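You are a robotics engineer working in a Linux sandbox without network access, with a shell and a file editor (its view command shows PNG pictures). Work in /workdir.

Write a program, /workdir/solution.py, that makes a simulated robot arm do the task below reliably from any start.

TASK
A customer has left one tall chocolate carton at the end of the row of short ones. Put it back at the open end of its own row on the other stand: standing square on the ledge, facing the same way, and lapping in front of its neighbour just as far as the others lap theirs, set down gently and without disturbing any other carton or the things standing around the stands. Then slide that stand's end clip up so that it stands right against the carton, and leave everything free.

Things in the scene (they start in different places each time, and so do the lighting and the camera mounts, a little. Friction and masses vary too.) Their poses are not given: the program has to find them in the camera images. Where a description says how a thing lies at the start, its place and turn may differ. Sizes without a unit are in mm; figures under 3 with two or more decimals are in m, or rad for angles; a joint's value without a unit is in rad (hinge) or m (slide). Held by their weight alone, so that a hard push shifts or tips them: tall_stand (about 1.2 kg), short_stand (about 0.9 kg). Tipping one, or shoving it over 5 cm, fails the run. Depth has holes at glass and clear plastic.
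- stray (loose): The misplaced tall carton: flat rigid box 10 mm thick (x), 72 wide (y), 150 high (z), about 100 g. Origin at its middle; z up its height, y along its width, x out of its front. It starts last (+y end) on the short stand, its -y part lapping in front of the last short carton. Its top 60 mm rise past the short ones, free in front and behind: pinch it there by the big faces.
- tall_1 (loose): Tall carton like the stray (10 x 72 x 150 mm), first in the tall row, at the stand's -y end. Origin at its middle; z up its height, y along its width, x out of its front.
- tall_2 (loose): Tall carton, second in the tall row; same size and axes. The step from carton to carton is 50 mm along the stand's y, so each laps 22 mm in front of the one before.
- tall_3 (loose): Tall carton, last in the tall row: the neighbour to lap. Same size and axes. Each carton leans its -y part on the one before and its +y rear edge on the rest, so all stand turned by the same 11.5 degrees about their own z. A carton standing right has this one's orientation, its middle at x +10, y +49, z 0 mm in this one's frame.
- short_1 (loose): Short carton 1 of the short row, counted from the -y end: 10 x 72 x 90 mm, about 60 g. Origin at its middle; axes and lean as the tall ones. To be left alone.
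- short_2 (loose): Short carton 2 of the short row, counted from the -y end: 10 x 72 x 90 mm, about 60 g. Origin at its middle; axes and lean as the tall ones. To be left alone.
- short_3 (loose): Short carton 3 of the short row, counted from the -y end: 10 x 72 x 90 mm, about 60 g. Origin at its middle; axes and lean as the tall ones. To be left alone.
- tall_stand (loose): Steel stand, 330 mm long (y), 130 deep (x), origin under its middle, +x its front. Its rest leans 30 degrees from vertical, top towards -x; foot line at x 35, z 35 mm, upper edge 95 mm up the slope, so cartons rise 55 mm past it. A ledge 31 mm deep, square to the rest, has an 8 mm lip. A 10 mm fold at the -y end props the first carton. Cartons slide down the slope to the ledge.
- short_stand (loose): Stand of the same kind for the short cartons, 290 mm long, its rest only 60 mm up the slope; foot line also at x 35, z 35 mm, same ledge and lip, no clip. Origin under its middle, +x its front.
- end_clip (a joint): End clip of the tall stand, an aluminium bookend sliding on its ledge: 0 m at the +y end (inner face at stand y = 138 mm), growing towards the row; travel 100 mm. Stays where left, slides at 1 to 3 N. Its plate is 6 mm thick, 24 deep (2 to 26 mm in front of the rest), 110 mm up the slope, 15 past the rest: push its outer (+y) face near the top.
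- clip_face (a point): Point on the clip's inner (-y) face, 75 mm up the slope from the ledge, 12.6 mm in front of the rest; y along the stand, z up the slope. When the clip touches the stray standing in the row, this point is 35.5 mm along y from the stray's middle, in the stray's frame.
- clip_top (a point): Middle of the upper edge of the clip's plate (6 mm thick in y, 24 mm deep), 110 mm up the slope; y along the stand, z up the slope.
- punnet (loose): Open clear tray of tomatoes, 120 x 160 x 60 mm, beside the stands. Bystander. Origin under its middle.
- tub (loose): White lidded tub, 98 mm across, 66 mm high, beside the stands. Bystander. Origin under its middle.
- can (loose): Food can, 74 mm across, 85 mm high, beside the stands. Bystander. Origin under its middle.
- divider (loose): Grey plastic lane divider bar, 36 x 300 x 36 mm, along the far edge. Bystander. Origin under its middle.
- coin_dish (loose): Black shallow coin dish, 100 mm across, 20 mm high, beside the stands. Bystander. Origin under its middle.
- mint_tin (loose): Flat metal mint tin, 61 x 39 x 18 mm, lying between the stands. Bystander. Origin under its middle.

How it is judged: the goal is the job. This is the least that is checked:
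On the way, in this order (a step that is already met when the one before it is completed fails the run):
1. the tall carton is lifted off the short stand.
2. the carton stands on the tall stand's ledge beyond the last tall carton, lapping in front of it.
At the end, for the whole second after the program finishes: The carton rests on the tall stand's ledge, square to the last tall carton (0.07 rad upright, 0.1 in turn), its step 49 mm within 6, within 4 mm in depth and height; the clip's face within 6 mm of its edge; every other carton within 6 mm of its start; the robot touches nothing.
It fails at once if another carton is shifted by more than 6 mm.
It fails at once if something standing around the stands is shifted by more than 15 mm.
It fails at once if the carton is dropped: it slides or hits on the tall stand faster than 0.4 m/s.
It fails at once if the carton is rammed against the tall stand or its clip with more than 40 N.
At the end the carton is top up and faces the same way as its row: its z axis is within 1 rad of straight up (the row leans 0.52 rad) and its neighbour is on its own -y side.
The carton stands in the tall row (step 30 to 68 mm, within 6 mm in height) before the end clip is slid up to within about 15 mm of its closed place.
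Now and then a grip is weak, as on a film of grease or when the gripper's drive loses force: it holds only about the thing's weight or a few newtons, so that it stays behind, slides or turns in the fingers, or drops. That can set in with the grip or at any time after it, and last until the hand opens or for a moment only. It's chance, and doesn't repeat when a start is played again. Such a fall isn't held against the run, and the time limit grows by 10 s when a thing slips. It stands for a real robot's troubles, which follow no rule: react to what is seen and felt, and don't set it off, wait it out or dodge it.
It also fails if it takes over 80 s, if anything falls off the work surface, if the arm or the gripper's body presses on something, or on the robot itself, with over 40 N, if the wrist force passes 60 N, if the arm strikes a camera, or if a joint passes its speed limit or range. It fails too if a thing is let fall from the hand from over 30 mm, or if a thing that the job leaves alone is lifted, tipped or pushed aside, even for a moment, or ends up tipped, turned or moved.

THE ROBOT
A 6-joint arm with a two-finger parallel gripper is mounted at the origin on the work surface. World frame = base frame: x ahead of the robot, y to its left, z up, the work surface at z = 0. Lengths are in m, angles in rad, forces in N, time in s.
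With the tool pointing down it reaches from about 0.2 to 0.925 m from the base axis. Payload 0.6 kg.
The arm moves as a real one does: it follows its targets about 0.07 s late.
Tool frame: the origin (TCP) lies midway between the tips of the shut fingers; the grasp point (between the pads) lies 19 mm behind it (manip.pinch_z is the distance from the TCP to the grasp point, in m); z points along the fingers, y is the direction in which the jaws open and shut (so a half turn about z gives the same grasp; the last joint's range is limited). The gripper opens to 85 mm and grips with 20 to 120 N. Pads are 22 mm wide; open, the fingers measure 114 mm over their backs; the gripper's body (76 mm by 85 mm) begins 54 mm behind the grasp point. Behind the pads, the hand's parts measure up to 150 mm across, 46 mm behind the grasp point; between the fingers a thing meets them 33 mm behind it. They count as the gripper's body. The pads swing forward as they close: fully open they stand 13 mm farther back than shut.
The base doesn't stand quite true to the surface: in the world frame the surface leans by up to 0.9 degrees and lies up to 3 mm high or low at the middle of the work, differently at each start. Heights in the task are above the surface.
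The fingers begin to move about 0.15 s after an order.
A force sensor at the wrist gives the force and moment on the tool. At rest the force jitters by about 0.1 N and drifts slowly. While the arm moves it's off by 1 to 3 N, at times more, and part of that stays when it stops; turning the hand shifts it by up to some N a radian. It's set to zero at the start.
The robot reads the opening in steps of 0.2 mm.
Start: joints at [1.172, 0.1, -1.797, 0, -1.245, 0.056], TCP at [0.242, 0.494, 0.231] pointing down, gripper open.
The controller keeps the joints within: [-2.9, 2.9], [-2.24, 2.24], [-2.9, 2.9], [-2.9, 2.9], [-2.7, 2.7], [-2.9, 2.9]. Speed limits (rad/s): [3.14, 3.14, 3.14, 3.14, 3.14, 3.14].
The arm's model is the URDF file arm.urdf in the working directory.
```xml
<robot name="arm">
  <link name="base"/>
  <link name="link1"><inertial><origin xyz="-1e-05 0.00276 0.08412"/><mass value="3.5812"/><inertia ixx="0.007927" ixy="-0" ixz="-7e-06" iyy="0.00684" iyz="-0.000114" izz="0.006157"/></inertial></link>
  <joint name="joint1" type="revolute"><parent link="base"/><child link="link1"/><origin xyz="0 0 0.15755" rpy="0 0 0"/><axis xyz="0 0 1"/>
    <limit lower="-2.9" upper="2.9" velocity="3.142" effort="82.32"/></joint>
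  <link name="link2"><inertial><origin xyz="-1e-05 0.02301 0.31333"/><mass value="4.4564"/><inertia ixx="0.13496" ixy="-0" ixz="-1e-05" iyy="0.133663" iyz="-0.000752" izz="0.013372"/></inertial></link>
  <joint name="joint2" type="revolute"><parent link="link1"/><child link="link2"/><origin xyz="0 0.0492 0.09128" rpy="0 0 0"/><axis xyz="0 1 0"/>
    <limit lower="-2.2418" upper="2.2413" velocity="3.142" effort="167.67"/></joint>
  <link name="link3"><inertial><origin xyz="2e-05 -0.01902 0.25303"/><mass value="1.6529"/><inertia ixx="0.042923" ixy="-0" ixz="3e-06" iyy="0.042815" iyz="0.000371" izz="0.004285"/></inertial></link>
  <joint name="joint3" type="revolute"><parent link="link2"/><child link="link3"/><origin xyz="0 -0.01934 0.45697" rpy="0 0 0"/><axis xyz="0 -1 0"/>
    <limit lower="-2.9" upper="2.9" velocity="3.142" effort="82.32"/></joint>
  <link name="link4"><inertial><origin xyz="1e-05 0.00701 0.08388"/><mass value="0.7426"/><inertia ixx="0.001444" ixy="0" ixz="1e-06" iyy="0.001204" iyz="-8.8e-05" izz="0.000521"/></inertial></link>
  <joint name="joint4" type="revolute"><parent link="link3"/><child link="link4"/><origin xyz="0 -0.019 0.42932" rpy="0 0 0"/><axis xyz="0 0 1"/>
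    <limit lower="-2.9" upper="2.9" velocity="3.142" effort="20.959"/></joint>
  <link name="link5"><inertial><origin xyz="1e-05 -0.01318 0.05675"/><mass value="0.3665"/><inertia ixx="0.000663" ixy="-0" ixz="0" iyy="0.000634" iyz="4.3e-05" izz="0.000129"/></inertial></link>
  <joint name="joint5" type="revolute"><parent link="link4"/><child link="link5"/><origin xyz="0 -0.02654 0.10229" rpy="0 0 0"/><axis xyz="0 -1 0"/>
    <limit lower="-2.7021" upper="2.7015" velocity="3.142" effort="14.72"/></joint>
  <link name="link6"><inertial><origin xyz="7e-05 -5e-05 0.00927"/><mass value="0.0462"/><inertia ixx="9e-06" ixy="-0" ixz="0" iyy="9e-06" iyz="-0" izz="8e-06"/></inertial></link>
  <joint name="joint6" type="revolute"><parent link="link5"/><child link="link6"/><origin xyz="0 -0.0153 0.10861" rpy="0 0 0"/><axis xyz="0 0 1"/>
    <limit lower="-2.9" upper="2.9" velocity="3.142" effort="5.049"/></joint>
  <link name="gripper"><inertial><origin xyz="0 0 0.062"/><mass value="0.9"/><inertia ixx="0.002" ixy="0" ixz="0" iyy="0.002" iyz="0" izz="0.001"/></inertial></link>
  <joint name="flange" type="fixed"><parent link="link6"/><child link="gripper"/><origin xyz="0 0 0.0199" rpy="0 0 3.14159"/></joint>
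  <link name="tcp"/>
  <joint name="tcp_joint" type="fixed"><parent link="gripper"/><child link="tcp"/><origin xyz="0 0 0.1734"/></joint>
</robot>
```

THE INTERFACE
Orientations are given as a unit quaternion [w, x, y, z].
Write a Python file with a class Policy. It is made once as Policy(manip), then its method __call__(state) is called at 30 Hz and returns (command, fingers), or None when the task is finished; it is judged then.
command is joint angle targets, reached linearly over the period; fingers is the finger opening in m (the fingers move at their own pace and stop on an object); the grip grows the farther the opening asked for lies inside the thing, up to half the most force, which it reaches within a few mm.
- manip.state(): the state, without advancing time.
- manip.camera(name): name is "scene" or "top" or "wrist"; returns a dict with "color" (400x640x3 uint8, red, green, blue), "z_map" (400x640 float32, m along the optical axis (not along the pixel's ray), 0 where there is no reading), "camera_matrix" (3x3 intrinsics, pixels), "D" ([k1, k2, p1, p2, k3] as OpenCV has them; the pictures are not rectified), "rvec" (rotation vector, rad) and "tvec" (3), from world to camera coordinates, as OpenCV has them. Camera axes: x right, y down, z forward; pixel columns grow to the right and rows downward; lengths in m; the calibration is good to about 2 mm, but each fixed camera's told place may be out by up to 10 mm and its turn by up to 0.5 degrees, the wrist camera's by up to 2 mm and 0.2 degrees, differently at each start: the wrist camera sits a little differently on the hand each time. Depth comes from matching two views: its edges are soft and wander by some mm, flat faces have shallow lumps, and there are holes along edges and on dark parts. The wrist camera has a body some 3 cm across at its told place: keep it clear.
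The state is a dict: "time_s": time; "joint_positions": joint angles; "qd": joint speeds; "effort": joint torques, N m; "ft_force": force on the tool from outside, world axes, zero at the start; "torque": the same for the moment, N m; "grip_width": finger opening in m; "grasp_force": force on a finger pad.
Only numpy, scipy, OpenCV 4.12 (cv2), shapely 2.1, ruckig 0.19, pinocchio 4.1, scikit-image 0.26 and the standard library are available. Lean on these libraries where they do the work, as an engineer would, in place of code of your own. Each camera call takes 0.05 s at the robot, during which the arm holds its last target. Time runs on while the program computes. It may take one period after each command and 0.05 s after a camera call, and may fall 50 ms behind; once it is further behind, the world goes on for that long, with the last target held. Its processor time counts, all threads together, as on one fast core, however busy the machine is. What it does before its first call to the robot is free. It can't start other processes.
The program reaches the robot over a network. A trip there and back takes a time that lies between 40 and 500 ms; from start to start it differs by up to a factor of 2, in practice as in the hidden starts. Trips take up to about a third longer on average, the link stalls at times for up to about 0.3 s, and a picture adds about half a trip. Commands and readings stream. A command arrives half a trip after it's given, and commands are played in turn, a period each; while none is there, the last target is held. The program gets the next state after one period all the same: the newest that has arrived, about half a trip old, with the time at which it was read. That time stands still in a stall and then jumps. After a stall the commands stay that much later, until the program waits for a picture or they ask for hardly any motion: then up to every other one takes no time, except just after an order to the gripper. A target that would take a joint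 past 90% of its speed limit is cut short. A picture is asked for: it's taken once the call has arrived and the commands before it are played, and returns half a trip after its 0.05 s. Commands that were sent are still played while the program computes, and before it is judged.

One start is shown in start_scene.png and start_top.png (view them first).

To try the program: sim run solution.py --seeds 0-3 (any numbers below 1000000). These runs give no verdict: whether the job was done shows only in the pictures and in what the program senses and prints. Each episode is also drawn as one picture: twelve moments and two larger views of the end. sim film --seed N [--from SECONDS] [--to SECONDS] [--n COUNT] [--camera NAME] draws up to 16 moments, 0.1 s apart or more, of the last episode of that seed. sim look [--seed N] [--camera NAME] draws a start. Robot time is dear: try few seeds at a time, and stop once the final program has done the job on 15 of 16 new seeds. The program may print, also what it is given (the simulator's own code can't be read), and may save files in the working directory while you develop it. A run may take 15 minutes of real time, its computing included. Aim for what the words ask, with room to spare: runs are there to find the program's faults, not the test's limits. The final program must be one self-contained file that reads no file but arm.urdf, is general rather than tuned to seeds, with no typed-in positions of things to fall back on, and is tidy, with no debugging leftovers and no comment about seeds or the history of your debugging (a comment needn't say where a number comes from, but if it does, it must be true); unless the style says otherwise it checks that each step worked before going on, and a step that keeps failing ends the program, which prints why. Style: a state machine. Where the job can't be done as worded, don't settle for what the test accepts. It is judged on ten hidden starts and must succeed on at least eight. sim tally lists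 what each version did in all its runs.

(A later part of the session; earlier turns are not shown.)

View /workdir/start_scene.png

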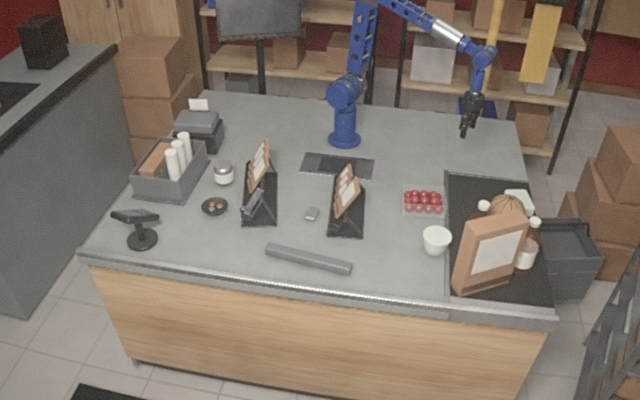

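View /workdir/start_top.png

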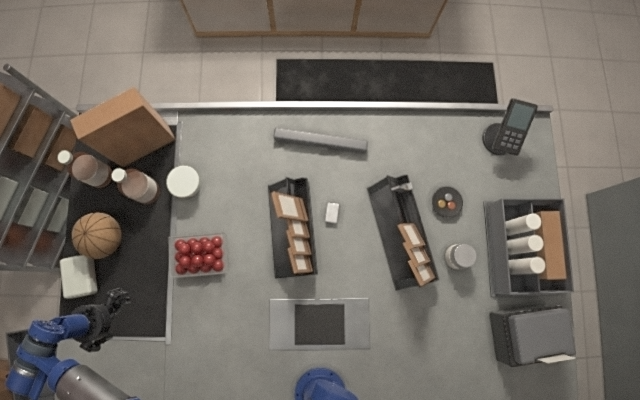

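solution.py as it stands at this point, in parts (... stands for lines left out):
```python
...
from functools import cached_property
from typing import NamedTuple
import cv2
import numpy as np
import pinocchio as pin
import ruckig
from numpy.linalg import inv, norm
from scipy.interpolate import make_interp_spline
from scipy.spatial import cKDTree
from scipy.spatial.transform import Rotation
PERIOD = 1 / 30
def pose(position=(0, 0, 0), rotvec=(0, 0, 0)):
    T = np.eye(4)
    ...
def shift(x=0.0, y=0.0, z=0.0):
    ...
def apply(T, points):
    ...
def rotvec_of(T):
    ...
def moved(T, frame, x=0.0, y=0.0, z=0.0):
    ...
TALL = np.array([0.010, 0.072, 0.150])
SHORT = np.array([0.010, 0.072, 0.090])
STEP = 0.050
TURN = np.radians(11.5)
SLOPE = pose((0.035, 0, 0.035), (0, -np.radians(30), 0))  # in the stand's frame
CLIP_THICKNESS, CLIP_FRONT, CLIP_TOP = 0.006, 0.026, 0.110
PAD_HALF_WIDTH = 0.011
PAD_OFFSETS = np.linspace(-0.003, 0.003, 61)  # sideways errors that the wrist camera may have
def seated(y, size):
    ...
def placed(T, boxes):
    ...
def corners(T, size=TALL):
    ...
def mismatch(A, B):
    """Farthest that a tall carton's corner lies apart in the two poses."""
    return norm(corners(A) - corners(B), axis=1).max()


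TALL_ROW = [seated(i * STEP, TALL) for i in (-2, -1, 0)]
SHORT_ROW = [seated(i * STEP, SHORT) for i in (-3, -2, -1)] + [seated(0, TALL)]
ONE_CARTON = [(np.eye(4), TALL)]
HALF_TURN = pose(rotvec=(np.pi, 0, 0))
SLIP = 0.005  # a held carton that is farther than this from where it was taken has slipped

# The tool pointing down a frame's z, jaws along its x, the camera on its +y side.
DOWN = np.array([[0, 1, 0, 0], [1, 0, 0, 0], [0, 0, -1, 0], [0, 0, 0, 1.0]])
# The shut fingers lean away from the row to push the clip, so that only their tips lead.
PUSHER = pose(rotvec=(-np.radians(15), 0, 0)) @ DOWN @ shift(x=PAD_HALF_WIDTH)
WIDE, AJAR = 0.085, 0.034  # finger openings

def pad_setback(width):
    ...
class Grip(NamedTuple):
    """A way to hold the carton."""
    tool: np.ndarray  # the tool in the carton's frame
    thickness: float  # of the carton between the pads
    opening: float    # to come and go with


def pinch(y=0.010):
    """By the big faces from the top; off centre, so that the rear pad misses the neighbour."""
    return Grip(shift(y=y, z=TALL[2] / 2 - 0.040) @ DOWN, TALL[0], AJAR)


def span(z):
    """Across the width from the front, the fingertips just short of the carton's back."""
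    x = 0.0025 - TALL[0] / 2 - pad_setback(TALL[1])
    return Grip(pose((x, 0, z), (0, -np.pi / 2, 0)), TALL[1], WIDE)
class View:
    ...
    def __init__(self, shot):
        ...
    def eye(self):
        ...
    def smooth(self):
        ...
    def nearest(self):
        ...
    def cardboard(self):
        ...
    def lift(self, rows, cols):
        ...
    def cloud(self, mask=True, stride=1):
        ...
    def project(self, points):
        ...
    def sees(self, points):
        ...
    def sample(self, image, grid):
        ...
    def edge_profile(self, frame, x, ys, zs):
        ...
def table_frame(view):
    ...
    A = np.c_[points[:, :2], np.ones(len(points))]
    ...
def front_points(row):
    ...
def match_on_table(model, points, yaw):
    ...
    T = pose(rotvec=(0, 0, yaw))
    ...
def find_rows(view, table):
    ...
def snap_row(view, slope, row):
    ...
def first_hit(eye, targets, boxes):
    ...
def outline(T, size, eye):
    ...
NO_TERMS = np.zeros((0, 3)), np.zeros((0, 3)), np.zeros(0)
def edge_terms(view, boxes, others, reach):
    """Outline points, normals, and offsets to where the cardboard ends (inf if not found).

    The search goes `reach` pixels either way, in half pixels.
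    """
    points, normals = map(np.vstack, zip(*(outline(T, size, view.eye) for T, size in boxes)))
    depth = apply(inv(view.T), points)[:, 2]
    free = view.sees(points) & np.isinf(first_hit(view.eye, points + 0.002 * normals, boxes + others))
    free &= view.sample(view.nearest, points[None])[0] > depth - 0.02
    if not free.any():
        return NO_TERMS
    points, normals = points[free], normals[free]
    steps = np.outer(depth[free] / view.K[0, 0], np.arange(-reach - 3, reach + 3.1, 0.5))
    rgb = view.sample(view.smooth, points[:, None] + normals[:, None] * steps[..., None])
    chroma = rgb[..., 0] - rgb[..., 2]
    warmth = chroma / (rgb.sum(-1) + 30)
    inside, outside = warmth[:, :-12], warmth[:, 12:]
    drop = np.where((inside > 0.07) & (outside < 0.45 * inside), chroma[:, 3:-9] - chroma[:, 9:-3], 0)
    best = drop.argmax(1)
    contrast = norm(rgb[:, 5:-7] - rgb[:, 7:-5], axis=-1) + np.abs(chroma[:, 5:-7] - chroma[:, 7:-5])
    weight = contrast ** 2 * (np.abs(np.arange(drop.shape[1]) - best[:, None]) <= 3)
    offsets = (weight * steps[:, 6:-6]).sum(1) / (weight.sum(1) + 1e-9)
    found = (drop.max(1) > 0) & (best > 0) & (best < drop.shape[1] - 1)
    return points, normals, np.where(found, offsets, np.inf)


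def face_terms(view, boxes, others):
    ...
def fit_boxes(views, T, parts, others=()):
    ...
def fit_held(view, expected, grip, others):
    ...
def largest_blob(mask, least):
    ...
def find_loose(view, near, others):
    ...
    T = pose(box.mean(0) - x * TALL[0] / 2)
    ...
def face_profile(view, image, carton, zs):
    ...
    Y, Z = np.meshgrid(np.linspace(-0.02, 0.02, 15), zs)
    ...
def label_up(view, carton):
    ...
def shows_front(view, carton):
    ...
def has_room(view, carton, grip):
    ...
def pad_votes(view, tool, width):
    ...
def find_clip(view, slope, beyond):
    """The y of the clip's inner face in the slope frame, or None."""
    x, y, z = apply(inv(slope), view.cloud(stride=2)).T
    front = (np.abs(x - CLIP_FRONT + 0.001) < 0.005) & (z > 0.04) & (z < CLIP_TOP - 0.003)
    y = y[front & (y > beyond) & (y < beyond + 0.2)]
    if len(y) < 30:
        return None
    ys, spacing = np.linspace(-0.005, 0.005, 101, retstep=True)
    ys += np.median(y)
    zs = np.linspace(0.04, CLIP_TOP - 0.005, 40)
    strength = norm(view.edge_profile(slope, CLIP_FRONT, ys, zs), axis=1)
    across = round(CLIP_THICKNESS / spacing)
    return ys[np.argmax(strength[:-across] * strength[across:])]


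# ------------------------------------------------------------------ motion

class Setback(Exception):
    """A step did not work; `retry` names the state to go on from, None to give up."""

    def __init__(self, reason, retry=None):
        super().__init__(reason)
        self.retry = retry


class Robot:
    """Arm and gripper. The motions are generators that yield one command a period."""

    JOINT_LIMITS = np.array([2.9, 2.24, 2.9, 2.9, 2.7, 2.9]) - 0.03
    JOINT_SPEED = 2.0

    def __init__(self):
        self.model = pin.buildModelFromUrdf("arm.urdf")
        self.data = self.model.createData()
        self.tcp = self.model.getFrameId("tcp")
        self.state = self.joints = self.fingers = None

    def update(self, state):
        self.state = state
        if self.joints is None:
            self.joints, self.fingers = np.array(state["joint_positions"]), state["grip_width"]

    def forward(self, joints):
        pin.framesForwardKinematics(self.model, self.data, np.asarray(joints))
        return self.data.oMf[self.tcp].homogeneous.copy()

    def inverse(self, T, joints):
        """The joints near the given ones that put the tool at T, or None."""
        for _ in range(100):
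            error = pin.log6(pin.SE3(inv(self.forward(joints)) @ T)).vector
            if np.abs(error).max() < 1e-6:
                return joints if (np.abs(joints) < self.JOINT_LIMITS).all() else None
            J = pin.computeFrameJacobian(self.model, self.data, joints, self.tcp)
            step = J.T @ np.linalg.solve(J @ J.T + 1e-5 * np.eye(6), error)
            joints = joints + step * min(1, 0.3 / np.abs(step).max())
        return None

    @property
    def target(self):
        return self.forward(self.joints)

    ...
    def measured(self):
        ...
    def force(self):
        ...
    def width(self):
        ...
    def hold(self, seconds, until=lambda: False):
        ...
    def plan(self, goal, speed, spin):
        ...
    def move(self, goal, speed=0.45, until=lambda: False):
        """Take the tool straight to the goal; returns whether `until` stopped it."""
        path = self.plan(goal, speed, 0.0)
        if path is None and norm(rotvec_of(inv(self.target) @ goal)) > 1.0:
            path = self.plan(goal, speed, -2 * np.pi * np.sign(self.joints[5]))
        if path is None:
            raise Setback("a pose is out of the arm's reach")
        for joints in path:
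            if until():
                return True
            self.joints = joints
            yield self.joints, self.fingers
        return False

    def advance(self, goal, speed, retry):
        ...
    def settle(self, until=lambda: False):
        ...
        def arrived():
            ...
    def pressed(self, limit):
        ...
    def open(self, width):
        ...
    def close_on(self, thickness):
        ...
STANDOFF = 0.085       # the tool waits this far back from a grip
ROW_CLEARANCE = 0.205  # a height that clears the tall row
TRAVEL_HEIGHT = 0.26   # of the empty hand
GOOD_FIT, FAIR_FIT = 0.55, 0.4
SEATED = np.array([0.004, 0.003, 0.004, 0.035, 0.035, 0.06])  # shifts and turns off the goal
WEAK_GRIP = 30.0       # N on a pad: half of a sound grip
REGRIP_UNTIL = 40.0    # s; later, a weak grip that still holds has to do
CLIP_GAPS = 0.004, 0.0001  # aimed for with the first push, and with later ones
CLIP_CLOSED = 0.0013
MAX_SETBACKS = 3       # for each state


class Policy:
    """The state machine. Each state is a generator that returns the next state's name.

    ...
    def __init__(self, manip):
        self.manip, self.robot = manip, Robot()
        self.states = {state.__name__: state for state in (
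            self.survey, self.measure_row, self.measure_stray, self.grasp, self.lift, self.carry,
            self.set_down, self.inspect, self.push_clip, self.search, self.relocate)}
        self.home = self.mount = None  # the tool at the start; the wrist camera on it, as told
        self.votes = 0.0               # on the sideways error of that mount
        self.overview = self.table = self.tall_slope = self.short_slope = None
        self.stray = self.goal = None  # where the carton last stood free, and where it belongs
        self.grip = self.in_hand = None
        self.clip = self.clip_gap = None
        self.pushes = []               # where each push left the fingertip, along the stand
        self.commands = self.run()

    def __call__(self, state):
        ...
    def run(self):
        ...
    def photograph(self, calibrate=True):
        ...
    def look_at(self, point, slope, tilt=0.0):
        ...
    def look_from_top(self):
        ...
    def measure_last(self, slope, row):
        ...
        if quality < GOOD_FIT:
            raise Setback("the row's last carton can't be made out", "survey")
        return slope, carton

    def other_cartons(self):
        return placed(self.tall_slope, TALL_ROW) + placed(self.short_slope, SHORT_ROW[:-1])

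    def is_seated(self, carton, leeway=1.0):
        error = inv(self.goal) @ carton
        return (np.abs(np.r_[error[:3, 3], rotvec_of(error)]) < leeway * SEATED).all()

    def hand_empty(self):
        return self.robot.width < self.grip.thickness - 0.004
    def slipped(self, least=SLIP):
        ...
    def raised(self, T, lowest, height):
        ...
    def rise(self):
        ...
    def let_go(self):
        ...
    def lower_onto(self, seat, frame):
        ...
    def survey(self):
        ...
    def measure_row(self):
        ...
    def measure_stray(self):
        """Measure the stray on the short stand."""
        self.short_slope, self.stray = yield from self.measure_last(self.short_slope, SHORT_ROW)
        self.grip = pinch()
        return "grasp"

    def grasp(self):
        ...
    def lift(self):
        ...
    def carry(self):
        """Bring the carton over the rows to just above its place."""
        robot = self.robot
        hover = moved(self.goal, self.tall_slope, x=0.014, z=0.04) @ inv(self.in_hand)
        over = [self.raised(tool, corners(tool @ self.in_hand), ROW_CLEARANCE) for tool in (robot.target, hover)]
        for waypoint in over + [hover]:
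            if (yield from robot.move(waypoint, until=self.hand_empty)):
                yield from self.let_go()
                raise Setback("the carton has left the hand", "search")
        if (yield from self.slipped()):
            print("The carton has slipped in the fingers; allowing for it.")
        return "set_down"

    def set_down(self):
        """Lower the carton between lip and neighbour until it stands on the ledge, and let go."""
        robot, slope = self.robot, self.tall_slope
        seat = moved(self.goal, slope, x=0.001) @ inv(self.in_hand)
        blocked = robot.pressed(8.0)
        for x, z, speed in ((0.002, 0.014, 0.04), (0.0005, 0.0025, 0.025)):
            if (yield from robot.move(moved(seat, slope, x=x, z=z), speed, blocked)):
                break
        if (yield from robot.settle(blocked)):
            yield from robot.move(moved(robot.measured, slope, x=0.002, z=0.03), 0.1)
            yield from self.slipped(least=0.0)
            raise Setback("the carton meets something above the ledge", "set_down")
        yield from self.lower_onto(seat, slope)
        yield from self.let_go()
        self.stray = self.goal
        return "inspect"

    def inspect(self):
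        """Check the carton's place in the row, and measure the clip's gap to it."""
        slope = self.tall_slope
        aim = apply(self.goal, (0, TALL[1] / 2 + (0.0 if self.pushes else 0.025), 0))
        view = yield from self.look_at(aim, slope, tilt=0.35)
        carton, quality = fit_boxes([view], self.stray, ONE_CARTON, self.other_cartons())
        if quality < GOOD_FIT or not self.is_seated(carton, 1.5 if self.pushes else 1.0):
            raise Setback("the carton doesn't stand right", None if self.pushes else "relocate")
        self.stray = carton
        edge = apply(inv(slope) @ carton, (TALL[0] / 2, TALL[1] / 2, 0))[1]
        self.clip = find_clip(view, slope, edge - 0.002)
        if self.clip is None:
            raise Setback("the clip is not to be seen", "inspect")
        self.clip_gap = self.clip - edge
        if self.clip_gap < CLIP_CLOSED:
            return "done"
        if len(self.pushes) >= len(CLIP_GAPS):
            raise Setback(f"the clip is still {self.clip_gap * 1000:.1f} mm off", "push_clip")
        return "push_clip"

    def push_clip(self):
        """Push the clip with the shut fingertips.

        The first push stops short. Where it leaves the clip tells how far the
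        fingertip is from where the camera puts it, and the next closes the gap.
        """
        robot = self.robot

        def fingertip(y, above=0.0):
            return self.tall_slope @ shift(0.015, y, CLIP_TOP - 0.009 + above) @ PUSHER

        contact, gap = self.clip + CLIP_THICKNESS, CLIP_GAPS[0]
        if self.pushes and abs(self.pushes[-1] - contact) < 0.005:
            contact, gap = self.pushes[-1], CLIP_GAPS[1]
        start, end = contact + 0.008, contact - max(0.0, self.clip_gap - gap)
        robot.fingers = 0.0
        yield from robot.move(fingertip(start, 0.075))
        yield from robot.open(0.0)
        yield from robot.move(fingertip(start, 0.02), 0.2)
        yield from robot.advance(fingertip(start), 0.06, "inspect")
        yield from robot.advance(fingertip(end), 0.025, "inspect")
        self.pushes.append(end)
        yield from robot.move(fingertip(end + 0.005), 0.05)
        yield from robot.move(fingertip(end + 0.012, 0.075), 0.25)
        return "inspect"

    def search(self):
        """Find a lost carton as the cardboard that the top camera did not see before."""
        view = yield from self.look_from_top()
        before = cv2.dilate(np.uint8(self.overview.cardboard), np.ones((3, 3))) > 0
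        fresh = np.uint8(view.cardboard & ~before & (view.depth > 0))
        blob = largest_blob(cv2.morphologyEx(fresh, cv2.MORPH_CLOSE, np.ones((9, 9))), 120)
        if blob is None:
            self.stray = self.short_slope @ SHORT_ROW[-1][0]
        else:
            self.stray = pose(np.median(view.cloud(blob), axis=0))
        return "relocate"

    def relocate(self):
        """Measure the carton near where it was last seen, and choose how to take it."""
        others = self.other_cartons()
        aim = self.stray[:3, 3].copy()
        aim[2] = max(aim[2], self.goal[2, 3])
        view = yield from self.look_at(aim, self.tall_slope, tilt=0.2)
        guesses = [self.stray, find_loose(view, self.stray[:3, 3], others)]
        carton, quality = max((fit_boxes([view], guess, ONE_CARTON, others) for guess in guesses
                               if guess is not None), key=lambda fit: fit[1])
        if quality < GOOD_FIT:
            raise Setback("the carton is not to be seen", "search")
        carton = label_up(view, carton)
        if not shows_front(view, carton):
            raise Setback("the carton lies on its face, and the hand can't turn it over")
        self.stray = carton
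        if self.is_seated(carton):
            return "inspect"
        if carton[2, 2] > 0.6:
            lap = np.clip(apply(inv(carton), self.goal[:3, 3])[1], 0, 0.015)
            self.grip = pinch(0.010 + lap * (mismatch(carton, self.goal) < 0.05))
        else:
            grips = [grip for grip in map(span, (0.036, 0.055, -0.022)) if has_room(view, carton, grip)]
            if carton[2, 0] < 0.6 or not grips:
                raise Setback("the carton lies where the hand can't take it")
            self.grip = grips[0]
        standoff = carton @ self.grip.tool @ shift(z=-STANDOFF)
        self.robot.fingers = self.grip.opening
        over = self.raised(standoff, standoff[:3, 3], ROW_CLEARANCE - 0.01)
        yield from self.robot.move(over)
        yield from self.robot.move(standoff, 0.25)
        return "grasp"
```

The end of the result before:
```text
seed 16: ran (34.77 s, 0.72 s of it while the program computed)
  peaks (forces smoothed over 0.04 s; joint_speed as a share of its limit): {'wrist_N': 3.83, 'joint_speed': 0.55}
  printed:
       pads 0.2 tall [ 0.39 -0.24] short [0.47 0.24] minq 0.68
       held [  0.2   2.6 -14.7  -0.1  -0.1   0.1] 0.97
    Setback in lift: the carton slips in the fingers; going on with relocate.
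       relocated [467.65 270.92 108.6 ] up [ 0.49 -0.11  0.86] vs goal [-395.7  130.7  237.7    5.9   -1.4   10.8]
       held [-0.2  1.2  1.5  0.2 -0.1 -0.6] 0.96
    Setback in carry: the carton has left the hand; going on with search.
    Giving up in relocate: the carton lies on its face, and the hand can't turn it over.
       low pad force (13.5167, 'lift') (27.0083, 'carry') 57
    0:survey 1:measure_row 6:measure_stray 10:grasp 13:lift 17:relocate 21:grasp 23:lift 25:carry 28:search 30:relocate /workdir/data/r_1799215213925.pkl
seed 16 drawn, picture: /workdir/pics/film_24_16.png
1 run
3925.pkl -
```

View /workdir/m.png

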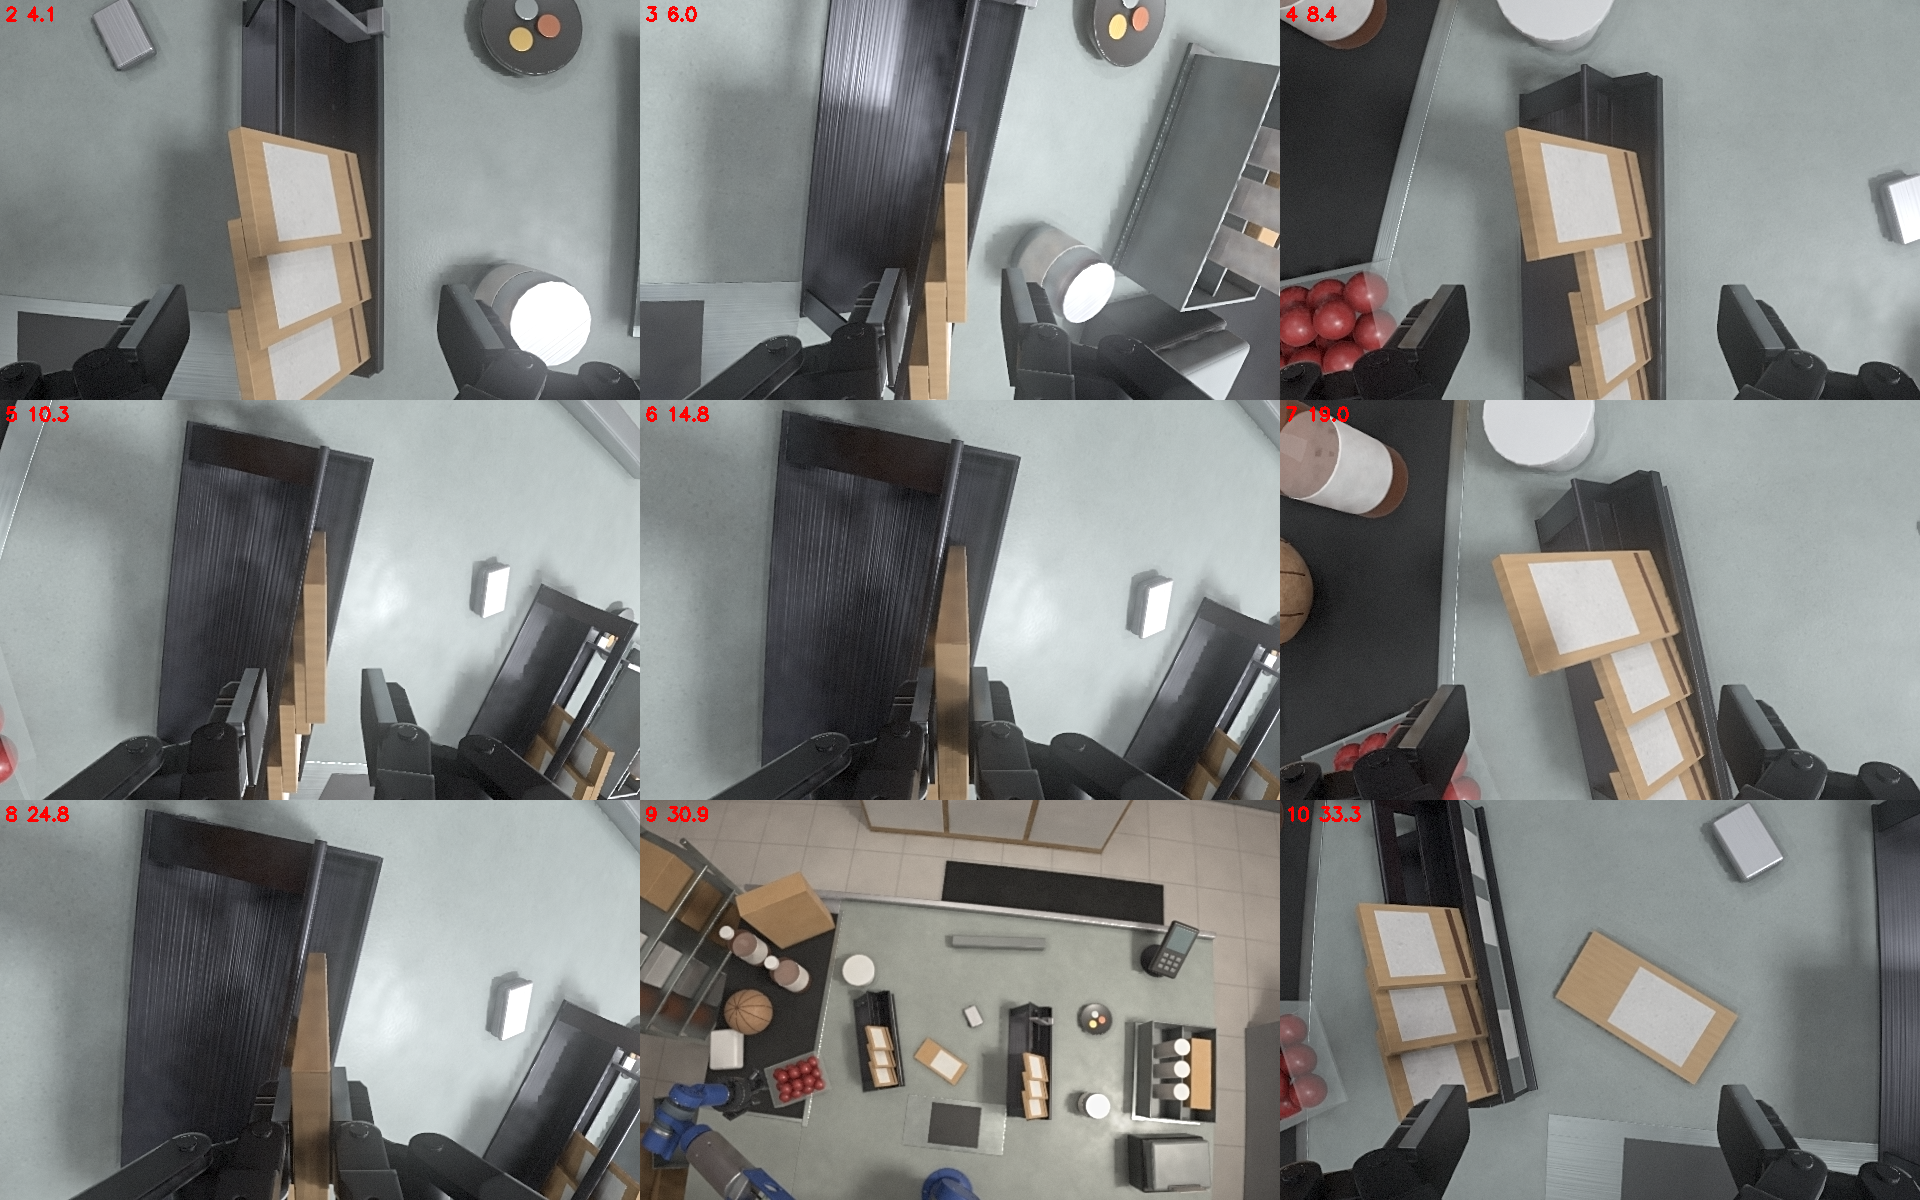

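```bash
cd /workdir; python3 - <<'E'
s=open('solution.py').read()
def rep(a,b):
    global s
    assert s.count(a)==1,a
    s=s.replace(a,b)
rep('''def pinch(y=0.010):
    """By the big faces from the top; off centre, so that the rear pad misses the neighbour."""
    return Grip(shift(y=y, z=TALL[2] / 2 - 0.040) @ DOWN, TALL[0], AJAR)
''','''def pinch(y=0.010, lean=0.0, spin=0.0):
    """By the big faces from the top; off centre, so that the rear pad misses the neighbour."""
    pads = pose((0, y, TALL[2] / 2 - 0.020), (lean, 0, 0))
    return Grip(pads @ pose((0, 0, -0.020), (0, 0, spin)) @ DOWN, TALL[0], AJAR)
''')
rep("HALF_TURN = pose(rotvec=(np.pi, 0, 0))\n","HALF_TURN = pose(rotvec=(np.pi, 0, 0))\nABOUT_FACE = pose(rotvec=(0, 0, np.pi))\n")
rep('''    @property
    def target(self):''','''    def reaches(self, T):
        """Whether the tool can get to T with the wrist bent the way it is."""
        solutions = (self.inverse(T, np.r_[self.joints[:5], last]) for last in (0.0, -2.0, 2.0))
        return any(joints is not None and joints[4] * self.joints[4] > 0 for joints in solutions)

    @property
    def target(self):''')
rep('''        path = self.plan(goal, speed, 0.0)
        if path is None and norm(rotvec_of(inv(self.target) @ goal)) > 1.0:
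            path = self.plan(goal, speed, -2 * np.pi * np.sign(self.joints[5]))
''','''        path = self.plan(goal, speed, 0.0)
        twist = rotvec_of(inv(self.target) @ goal)[2]
        if path is None and abs(twist) > 0.5:  # the last joint may have to go the long way round
            path = self.plan(goal, speed, -2 * np.pi * np.sign(twist))
''')
rep('''        self.stray = self.goal = None  # where the carton last stood free, and where it belongs
''','''        self.stray = self.goal = None  # where the carton last stood free, and where it belongs
        self.old_place = None          # where it stood at the start
        self.parking = False           # it is held back to front, and is bound for its old place
''')
rep('''        self.grip = pinch()
        return "grasp"''','''        self.old_place, self.grip = self.stray, pinch()
        return "grasp"''')
rep('''    def is_seated(self''','''    def destination(self):
        """Where the carton in the hand is to go, and that stand's slope frame."""
        return (self.old_place, self.short_slope) if self.parking else (self.goal, self.tall_slope)

    def is_seated(self''')
rep('''        hover = moved(self.goal, self.tall_slope, x=0.014''','''        hover = moved(*self.destination(), x=0.014''')
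rep('''        robot, slope = self.robot, self.tall_slope
        seat = moved(self.goal, slope, x=0.001)''','''        robot, (place, slope) = self.robot, self.destination()
        seat = moved(place, slope, x=0.001)''')
rep('''        self.stray = self.goal
        return "inspect"''','''        self.stray = place
        return "relocate" if self.parking else "inspect"''')
rep("self.stray = self.short_slope @ SHORT_ROW[-1][0]","self.stray = self.old_place")
a=s.index("    def relocate(self)")
s=s[:a]+'''    def relocate(self):
        """Measure the carton near where it was last seen, and get ready to take it.

        If it shows its back, it is first stood in its old place as it is. There its
        top is free all along, so that the hand can take it and turn it round.
        """
        robot, others = self.robot, self.other_cartons()
        aim = np.r_[self.stray[:2, 3], max(self.stray[2, 3], self.goal[2, 3])]
        view = yield from self.look_at(aim, self.tall_slope, tilt=0.2)
        guesses = [self.stray, find_loose(view, self.stray[:3, 3], others)]
        carton, quality = max((fit_boxes([view], guess, ONE_CARTON, others) for guess in guesses
                               if guess is not None), key=lambda fit: fit[1])
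        if quality < GOOD_FIT:
            raise Setback("the carton is not to be seen", "search")
        self.stray = carton = label_up(view, carton)
        self.parking = not shows_front(view, carton)
        if self.parking and mismatch(carton, self.old_place) < 0.02:
            self.stray, self.parking = carton @ ABOUT_FACE, False
            grips = [pinch(0.014, lean, spin) for lean in (0.0, -0.3, 0.3) for spin in (0.0, np.pi)]
        elif self.is_seated(carton) and not self.parking:
            return "inspect"
        elif carton[2, 2] > 0.6:
            extra_lap = apply(inv(carton), self.goal[:3, 3])[1] if mismatch(carton, self.goal) < 0.05 else 0.0
            grips = [pinch(0.010 + np.clip(extra_lap, 0.0, 0.015))]
        else:
            grips = [grip for grip in map(span, (0.036, 0.055, -0.022))
                     if carton[2, 0] > 0.6 and has_room(view, carton, grip)]
        self.grip = next((grip for grip in grips if robot.reaches(self.stray @ grip.tool)
                          and robot.reaches(self.destination()[0] @ grip.tool)), None)
        if self.grip is None:
            raise Setback("the carton lies where the hand can't take it")
        standoff = self.stray @ self.grip.tool @ shift(z=-STANDOFF)
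        robot.fingers = self.grip.opening
        yield from robot.move(self.raised(standoff, standoff[:3, 3], ROW_CLEARANCE - 0.01))
        yield from robot.move(standoff, 0.25)
        return "grasp"
'''
rep('''CLIP_GAPS = 0.004, 0.0001  # aimed for with the first push, and with later ones
''','''LAST_PUSH = 70.0       # s; a push begun later would not be over in time
''')
rep('''        if len(self.pushes) >= len(CLIP_GAPS):
''','''        if self.pushes and self.robot.state["time_s"] > LAST_PUSH:
            raise Setback(f"the clip is {self.clip_gap * 1000:.1f} mm off, with no time for another push")
        if len(self.pushes) > 1:
''')
rep('''        contact, gap = self.clip + CLIP_THICKNESS, CLIP_GAPS[0]
        if self.pushes and abs(self.pushes[-1] - contact) < 0.005:
            contact, gap = self.pushes[-1], CLIP_GAPS[1]
''','''        contact = self.clip + CLIP_THICKNESS
        if self.pushes and abs(self.pushes[-1] - contact) < 0.005:
            contact, gap = self.pushes[-1], 0.0001
        else:
            gap = 0.004 if robot.state["time_s"] < LAST_PUSH - 11 else 0.001
''')
rep("The first push stops short. Where it leaves the clip tells how far the\n        fingertip is from where the camera puts it, and the next closes the gap.","Time allowing, the first push stops short. Where it leaves the clip tells how far\n        the fingertip is from where the camera puts it, and the next closes the gap.")
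open('solution.py','w').write(s)
E
cat > dev/k.py <<'E'
import sys,pickle,glob,time;sys.path.insert(0,'.')
from solution import *
np.set_printoptions(precision=2,suppress=True,linewidth=170)
seen=set()
for p in sorted(glob.glob('data/r_*')):
    L=pickle.load(open(p,'rb'));V=L['v'];k=tuple(View(L['shots'][1][1]).eye.round(4))
    if k in seen or 'goal' not in V: continue
    seen.add(k);R=Robot();R.update(L['shots'][4][2]);old=V['short_slope']@SHORT_ROW[-1][0];t=time.time()
    g=[pinch(0.014, lean, spin) for lean in (0.0, -0.3, 0.3) for spin in (0.0, np.pi)]
    print(p[-8:],[int(R.reaches(old@ABOUT_FACE@x.tool) and R.reaches(V['goal']@x.tool)) for x in g],R.reaches(old@span(.036).tool),R.reaches(V['goal']@span(.036).tool),'%.2f'%(time.time()-t),[round(float(f[3]),2) for f in L['fits'][:6]])
L=pickle.load(open('data/r_1799215213925.pkl','rb'));V=L['v']
for i,S,row in ((2,V['tall_slope'],TALL_ROW),(3,V['tall_slope'],TALL_ROW),(4,V['short_slope'],SHORT_ROW)):
    v=View(L['shots'][i][1]);T,q=fit_boxes([v],S,row);e=edge_terms(v,placed(T,row),[],3)[2];f=face_terms(v,placed(T,row),[])[2]
    print(q,np.isinf(e).mean(),(np.abs(e)<.0009).mean(),(np.abs(f)<.0022).mean(),np.percentile(f[np.isfinite(f)]*1e3,[10,50,90]))
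E
python3 dev/k.py
```

```text
6873.pkl [0, 1, 1, 1, 0, 1] True True 0.00 [0.97, 0.97, 0.99, 0.96, 0.98, 1.0]
0962.pkl [1, 0, 1, 0, 1, 0] True True 0.00 [0.95, 0.94, 0.98, 0.95, 0.96, 0.98]
0971.pkl [1, 0, 1, 0, 1, 0] True True 0.01 [0.98, 0.94, 0.95, 0.98, 0.97, 0.99]
0972.pkl [0, 1, 0, 1, 0, 1] True True 0.01 [0.97, 0.97, 0.98, 0.98, 0.97, 0.97]
1021.pkl [0, 1, 0, 1, 0, 1] True True 0.00 [0.88, 0.9, 0.96, 0.97, 0.95, 0.96]
5930.pkl [0, 1, 1, 1, 0, 1] True True 0.00 [0.82, 0.88, 0.94, 0.96, 0.95, 0.95]
5951.pkl [1, 0, 1, 0, 1, 0] True True 0.00 [0.73, 0.84, 0.84, 0.9, 0.91, 0.94]
5957.pkl [1, 0, 1, 0, 1, 0] True True 0.00 [0.97, 0.96, 0.97, 0.97, 0.97, 1.0]
5968.pkl [0, 1, 0, 1, 0, 1] True True 0.01 [0.98, 0.97, 0.99, 0.97, 0.95, 0.97]
4429.pkl [1, 0, 1, 0, 1, 0] True True 0.00 [0.93, 0.92, 0.95, 0.91, 0.92, 0.99]
5357.pkl [0, 1, 0, 1, 0, 1] True True 0.00 [0.78, 0.81, 0.84, 0.87, 0.85, 0.96]
4541.pkl [1, 0, 1, 0, 1, 0] True True 0.00 [0.71, 0.79, 0.85, 0.73, 0.82, 0.89]
9993.pkl [0, 1, 0, 1, 0, 1] True True 0.01 [0.98, 0.94, 0.99, 0.98, 0.95, 1.0]
0.7178217821782178 0.28217821782178215 0.7178217821782178 0.9939393939393939 [-0.74  0.04  0.78]
0.9006211180124224 0.07453416149068323 0.9006211180124224 0.971830985915493 [-0.61  0.04  0.63]
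0.6761904761904762 0.3047619047619048 0.6761904761904762 0.9785714285714285 [-0.77 -0.03  0.77]
```

```bash
cd /workdir; cat > dev/l.py <<'E'
import sys,pickle,glob,time;sys.path.insert(0,'.')
from solution import *
np.set_printoptions(precision=2,suppress=True,linewidth=170)
ims=[]
for p,i,key,row in (('5213925',2,'tall_slope',TALL_ROW),('5213925',4,'short_slope',SHORT_ROW),('4845951',2,'tall_slope',TALL_ROW)):
    L=pickle.load(open(glob.glob('data/r_*%s.pkl'%p)[0],'rb'));S=L['v'][key]
    v=View(L['shots'][i][1]);T,q=fit_boxes([v],S,row);P,N,e=edge_terms(v,placed(T,row),[],3);print(q)
    im=cv2.resize(v.color[...,::-1],None,fx=3,fy=3)
    for u,x in zip(v.project(P),e): cv2.circle(im,tuple(int(x) for x in np.round(u*3+1)),2,(0,255,0) if np.isfinite(x) else (0,0,255),-1)
    ims.append(im[300:,600:1200]);k=np.nonzero(np.isinf(e))[0][[5,20,-5]]
    rgb=v.sample(v.smooth,P[k,None]+N[k,None]*(np.arange(-6,7)*.0006)[:,None]);print((rgb[...,0]-rgb[...,2])/(rgb.sum(-1)+30))
cv2.imwrite('m.png',np.hstack(ims))
E
python3 dev/l.py
```

View /workdir/m.png

```text
0.7178217821782178
[[0.12 0.12 0.11 0.11 0.1  0.1  0.1  0.1  0.1  0.08 0.07 0.06 0.06]
 [0.12 0.12 0.12 0.11 0.1  0.1  0.1  0.1  0.09 0.08 0.07 0.06 0.06]
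 [0.11 0.11 0.11 0.1  0.1  0.09 0.1  0.1  0.09 0.08 0.07 0.06 0.06]]
0.6761904761904762
[[0.11 0.1  0.1  0.1  0.1  0.1  0.1  0.09 0.08 0.07 0.06 0.06 0.06]
 [0.13 0.13 0.13 0.12 0.11 0.11 0.12 0.13 0.13 0.11 0.09 0.08 0.08]
 [0.12 0.12 0.11 0.11 0.1  0.09 0.09 0.1  0.09 0.08 0.07 0.06 0.05]]
0.7378640776699029
[[0.14 0.13 0.12 0.12 0.11 0.13 0.18 0.22 0.21 0.17 0.14 0.12 0.12]
 [0.12 0.12 0.12 0.11 0.11 0.12 0.16 0.2  0.18 0.13 0.12 0.11 0.11]
 [0.13 0.12 0.12 0.11 0.12 0.14 0.17 0.16 0.11 0.09 0.08 0.07 0.07]]
```

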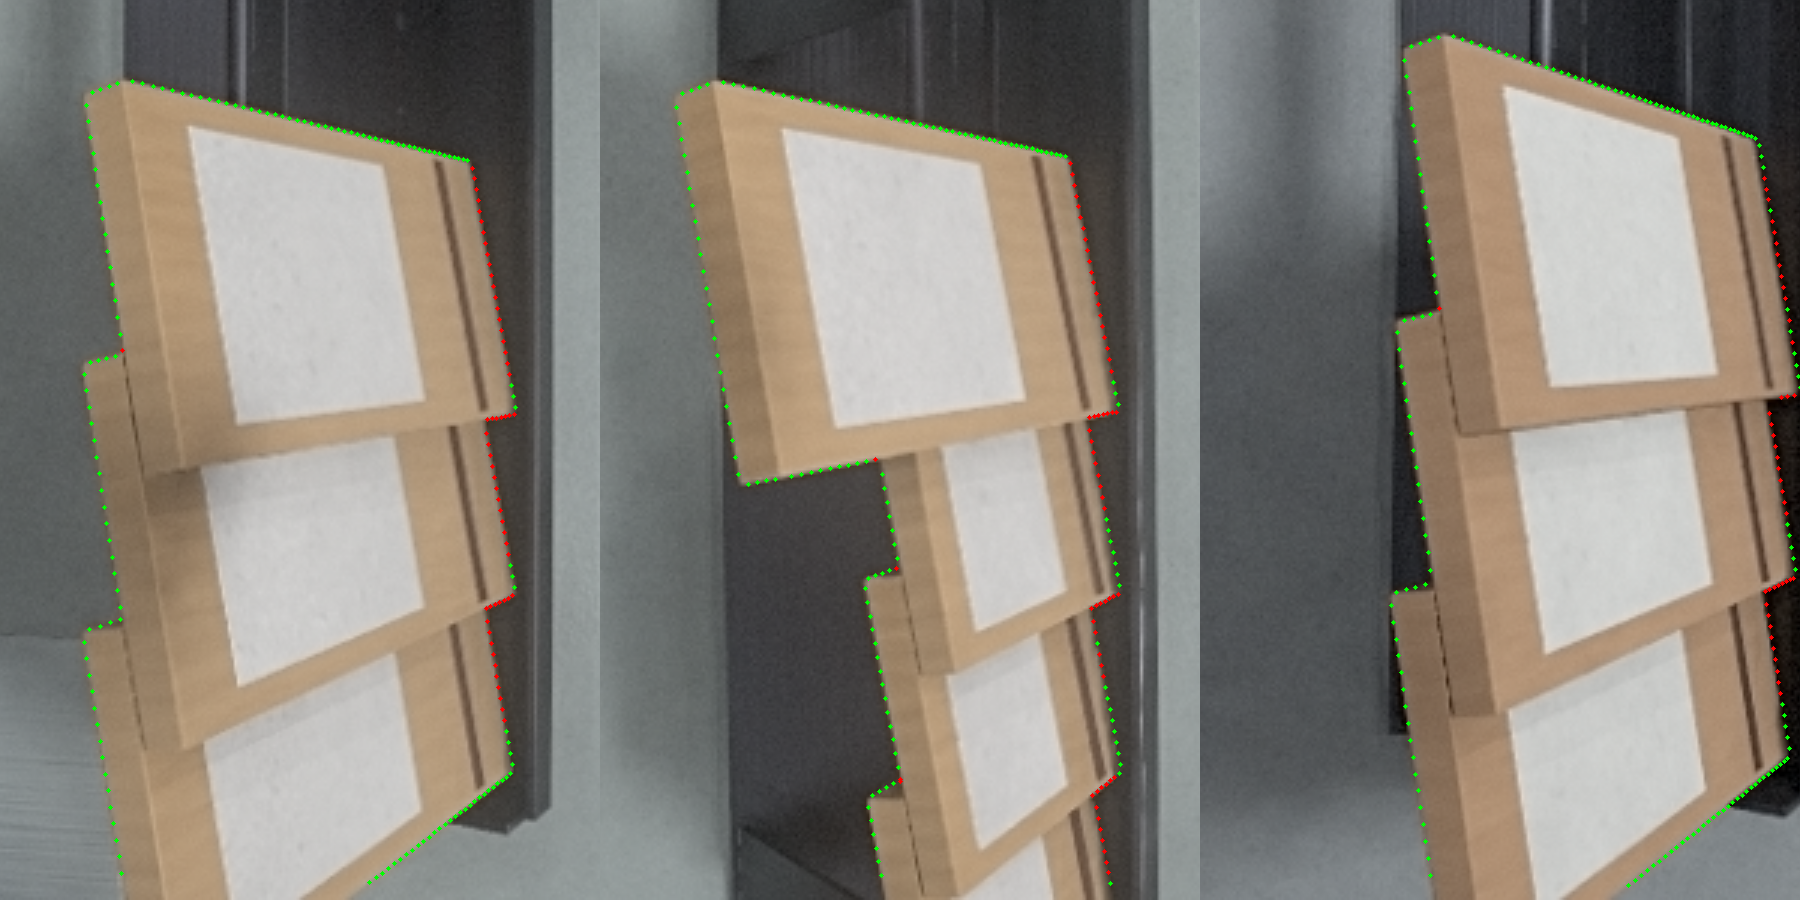

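```bash
cd /workdir; cat > dev/m.py <<'E'
import sys,pickle,glob,time;sys.path.insert(0,'.')
from solution import *
np.set_printoptions(precision=2,suppress=True,linewidth=170)
seen=set()
for p in sorted(glob.glob('data/r_*')):
    L=pickle.load(open(p,'rb'));V=L['v'];k=tuple(View(L['shots'][1][1]).eye.round(4))
    if k in seen or 'goal' not in V: continue
    seen.add(k);others=placed(V['tall_slope'],TALL_ROW)+placed(V['short_slope'],SHORT_ROW[:-1]);o=[]
    W=[View(s[1]) for s in L['shots']];off=PAD_OFFSETS[pad_votes(W[2],W[2].T@inv(V['mount']),.085).argmax()]
    for v in W: v.T=moved(v.T,v.T@inv(V['mount']),y=-off)
    for i,S,row in ((2,V['tall_slope'],TALL_ROW),(3,V['tall_slope'],TALL_ROW),(4,V['short_slope'],SHORT_ROW),(5,V['short_slope'],SHORT_ROW)): o.append(fit_boxes([W[i]],S,row)[1])
    E=[f for f in L['fits'] if f[0]==6][0][1];c,q=fit_held(W[6],E,pinch(),others);o+=[q,mismatch(c,E)*1e3]
    c,q=fit_boxes([W[-1 if '9993' not in p else -3]],V['stray'],ONE_CARTON,others);o+=[q,mismatch(c,V['stray'])*1e3]
    print(p[-8:],np.array(o))
E
python3 dev/m.py; sed -i 's/warmth = chroma \/ (rgb.sum(-1) + 30)/warmth = chroma \/ (rgb.sum(-1) + 300)/; s/(inside > 0.07) & (outside < 0.45 \* inside)/(inside > 0.025) \& (outside < 0.5 * inside)/' solution.py; echo; python3 dev/m.py
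```

```text
6873.pkl [0.97 0.97 0.96 0.95 0.99 2.44 0.81 0.15]
0962.pkl [0.94 0.97 0.94 0.9  0.96 1.73 0.85 0.2 ]
0971.pkl [0.98 0.93 0.98 0.96 0.88 3.25 0.97 0.04]
0972.pkl [0.89 0.98 0.97 0.95 0.95 1.56 0.94 0.41]
1021.pkl [0.88 0.94 0.97 0.95 0.97 2.03 0.85 0.18]
5930.pkl [0.82 0.96 0.96 0.96 0.99 1.72 0.88 0.05]
5951.pkl [0.73 0.96 0.9  0.85 0.97 2.35 0.72 0.04]
5957.pkl [0.97 0.95 0.97 0.94 0.97 2.19 0.95 0.03]
5968.pkl [ 0.98  0.95  0.97  0.96  0.96 12.1   1.    0.02]
4429.pkl [0.93 0.88 0.91 0.91 0.92 1.6  0.72 0.24]
5357.pkl [0.78 0.86 0.87 0.93 0.86 6.09 0.65 0.29]
4541.pkl [0.71 0.91 0.73 0.93 0.94 2.77 0.68 0.08]
9993.pkl [0.98 0.97 0.98 0.94 0.95 2.71 0.98 0.14]

6873.pkl [0.97 0.97 0.96 0.95 1.   2.46 1.   0.62]
0962.pkl [0.99 0.97 0.98 0.9  1.   1.65 1.   0.41]
0971.pkl [0.98 0.97 0.98 0.98 0.95 3.17 0.97 0.05]
0972.pkl [0.98 0.98 0.98 0.95 1.   1.57 1.   0.16]
1021.pkl [0.99 0.96 0.97 0.94 1.   2.05 0.84 0.12]
5930.pkl [0.99 0.96 0.96 0.96 1.   1.7  1.   0.21]
5951.pkl [0.98 0.96 0.96 0.85 0.97 2.41 0.94 0.97]
5957.pkl [0.98 0.96 0.98 0.95 1.   2.15 0.96 0.03]
5968.pkl [ 0.98  0.95  0.97  0.96  0.96 12.18  1.    0.24]
4429.pkl [0.99 0.97 0.99 0.95 0.95 1.69 0.94 0.99]
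5357.pkl [0.98 0.9  0.93 0.89 0.9  6.11 0.91 0.74]
4541.pkl [0.99 0.97 0.96 0.96 0.97 2.75 0.89 0.35]
9993.pkl [0.98 0.97 0.98 0.94 1.   2.95 1.   0.13]
```

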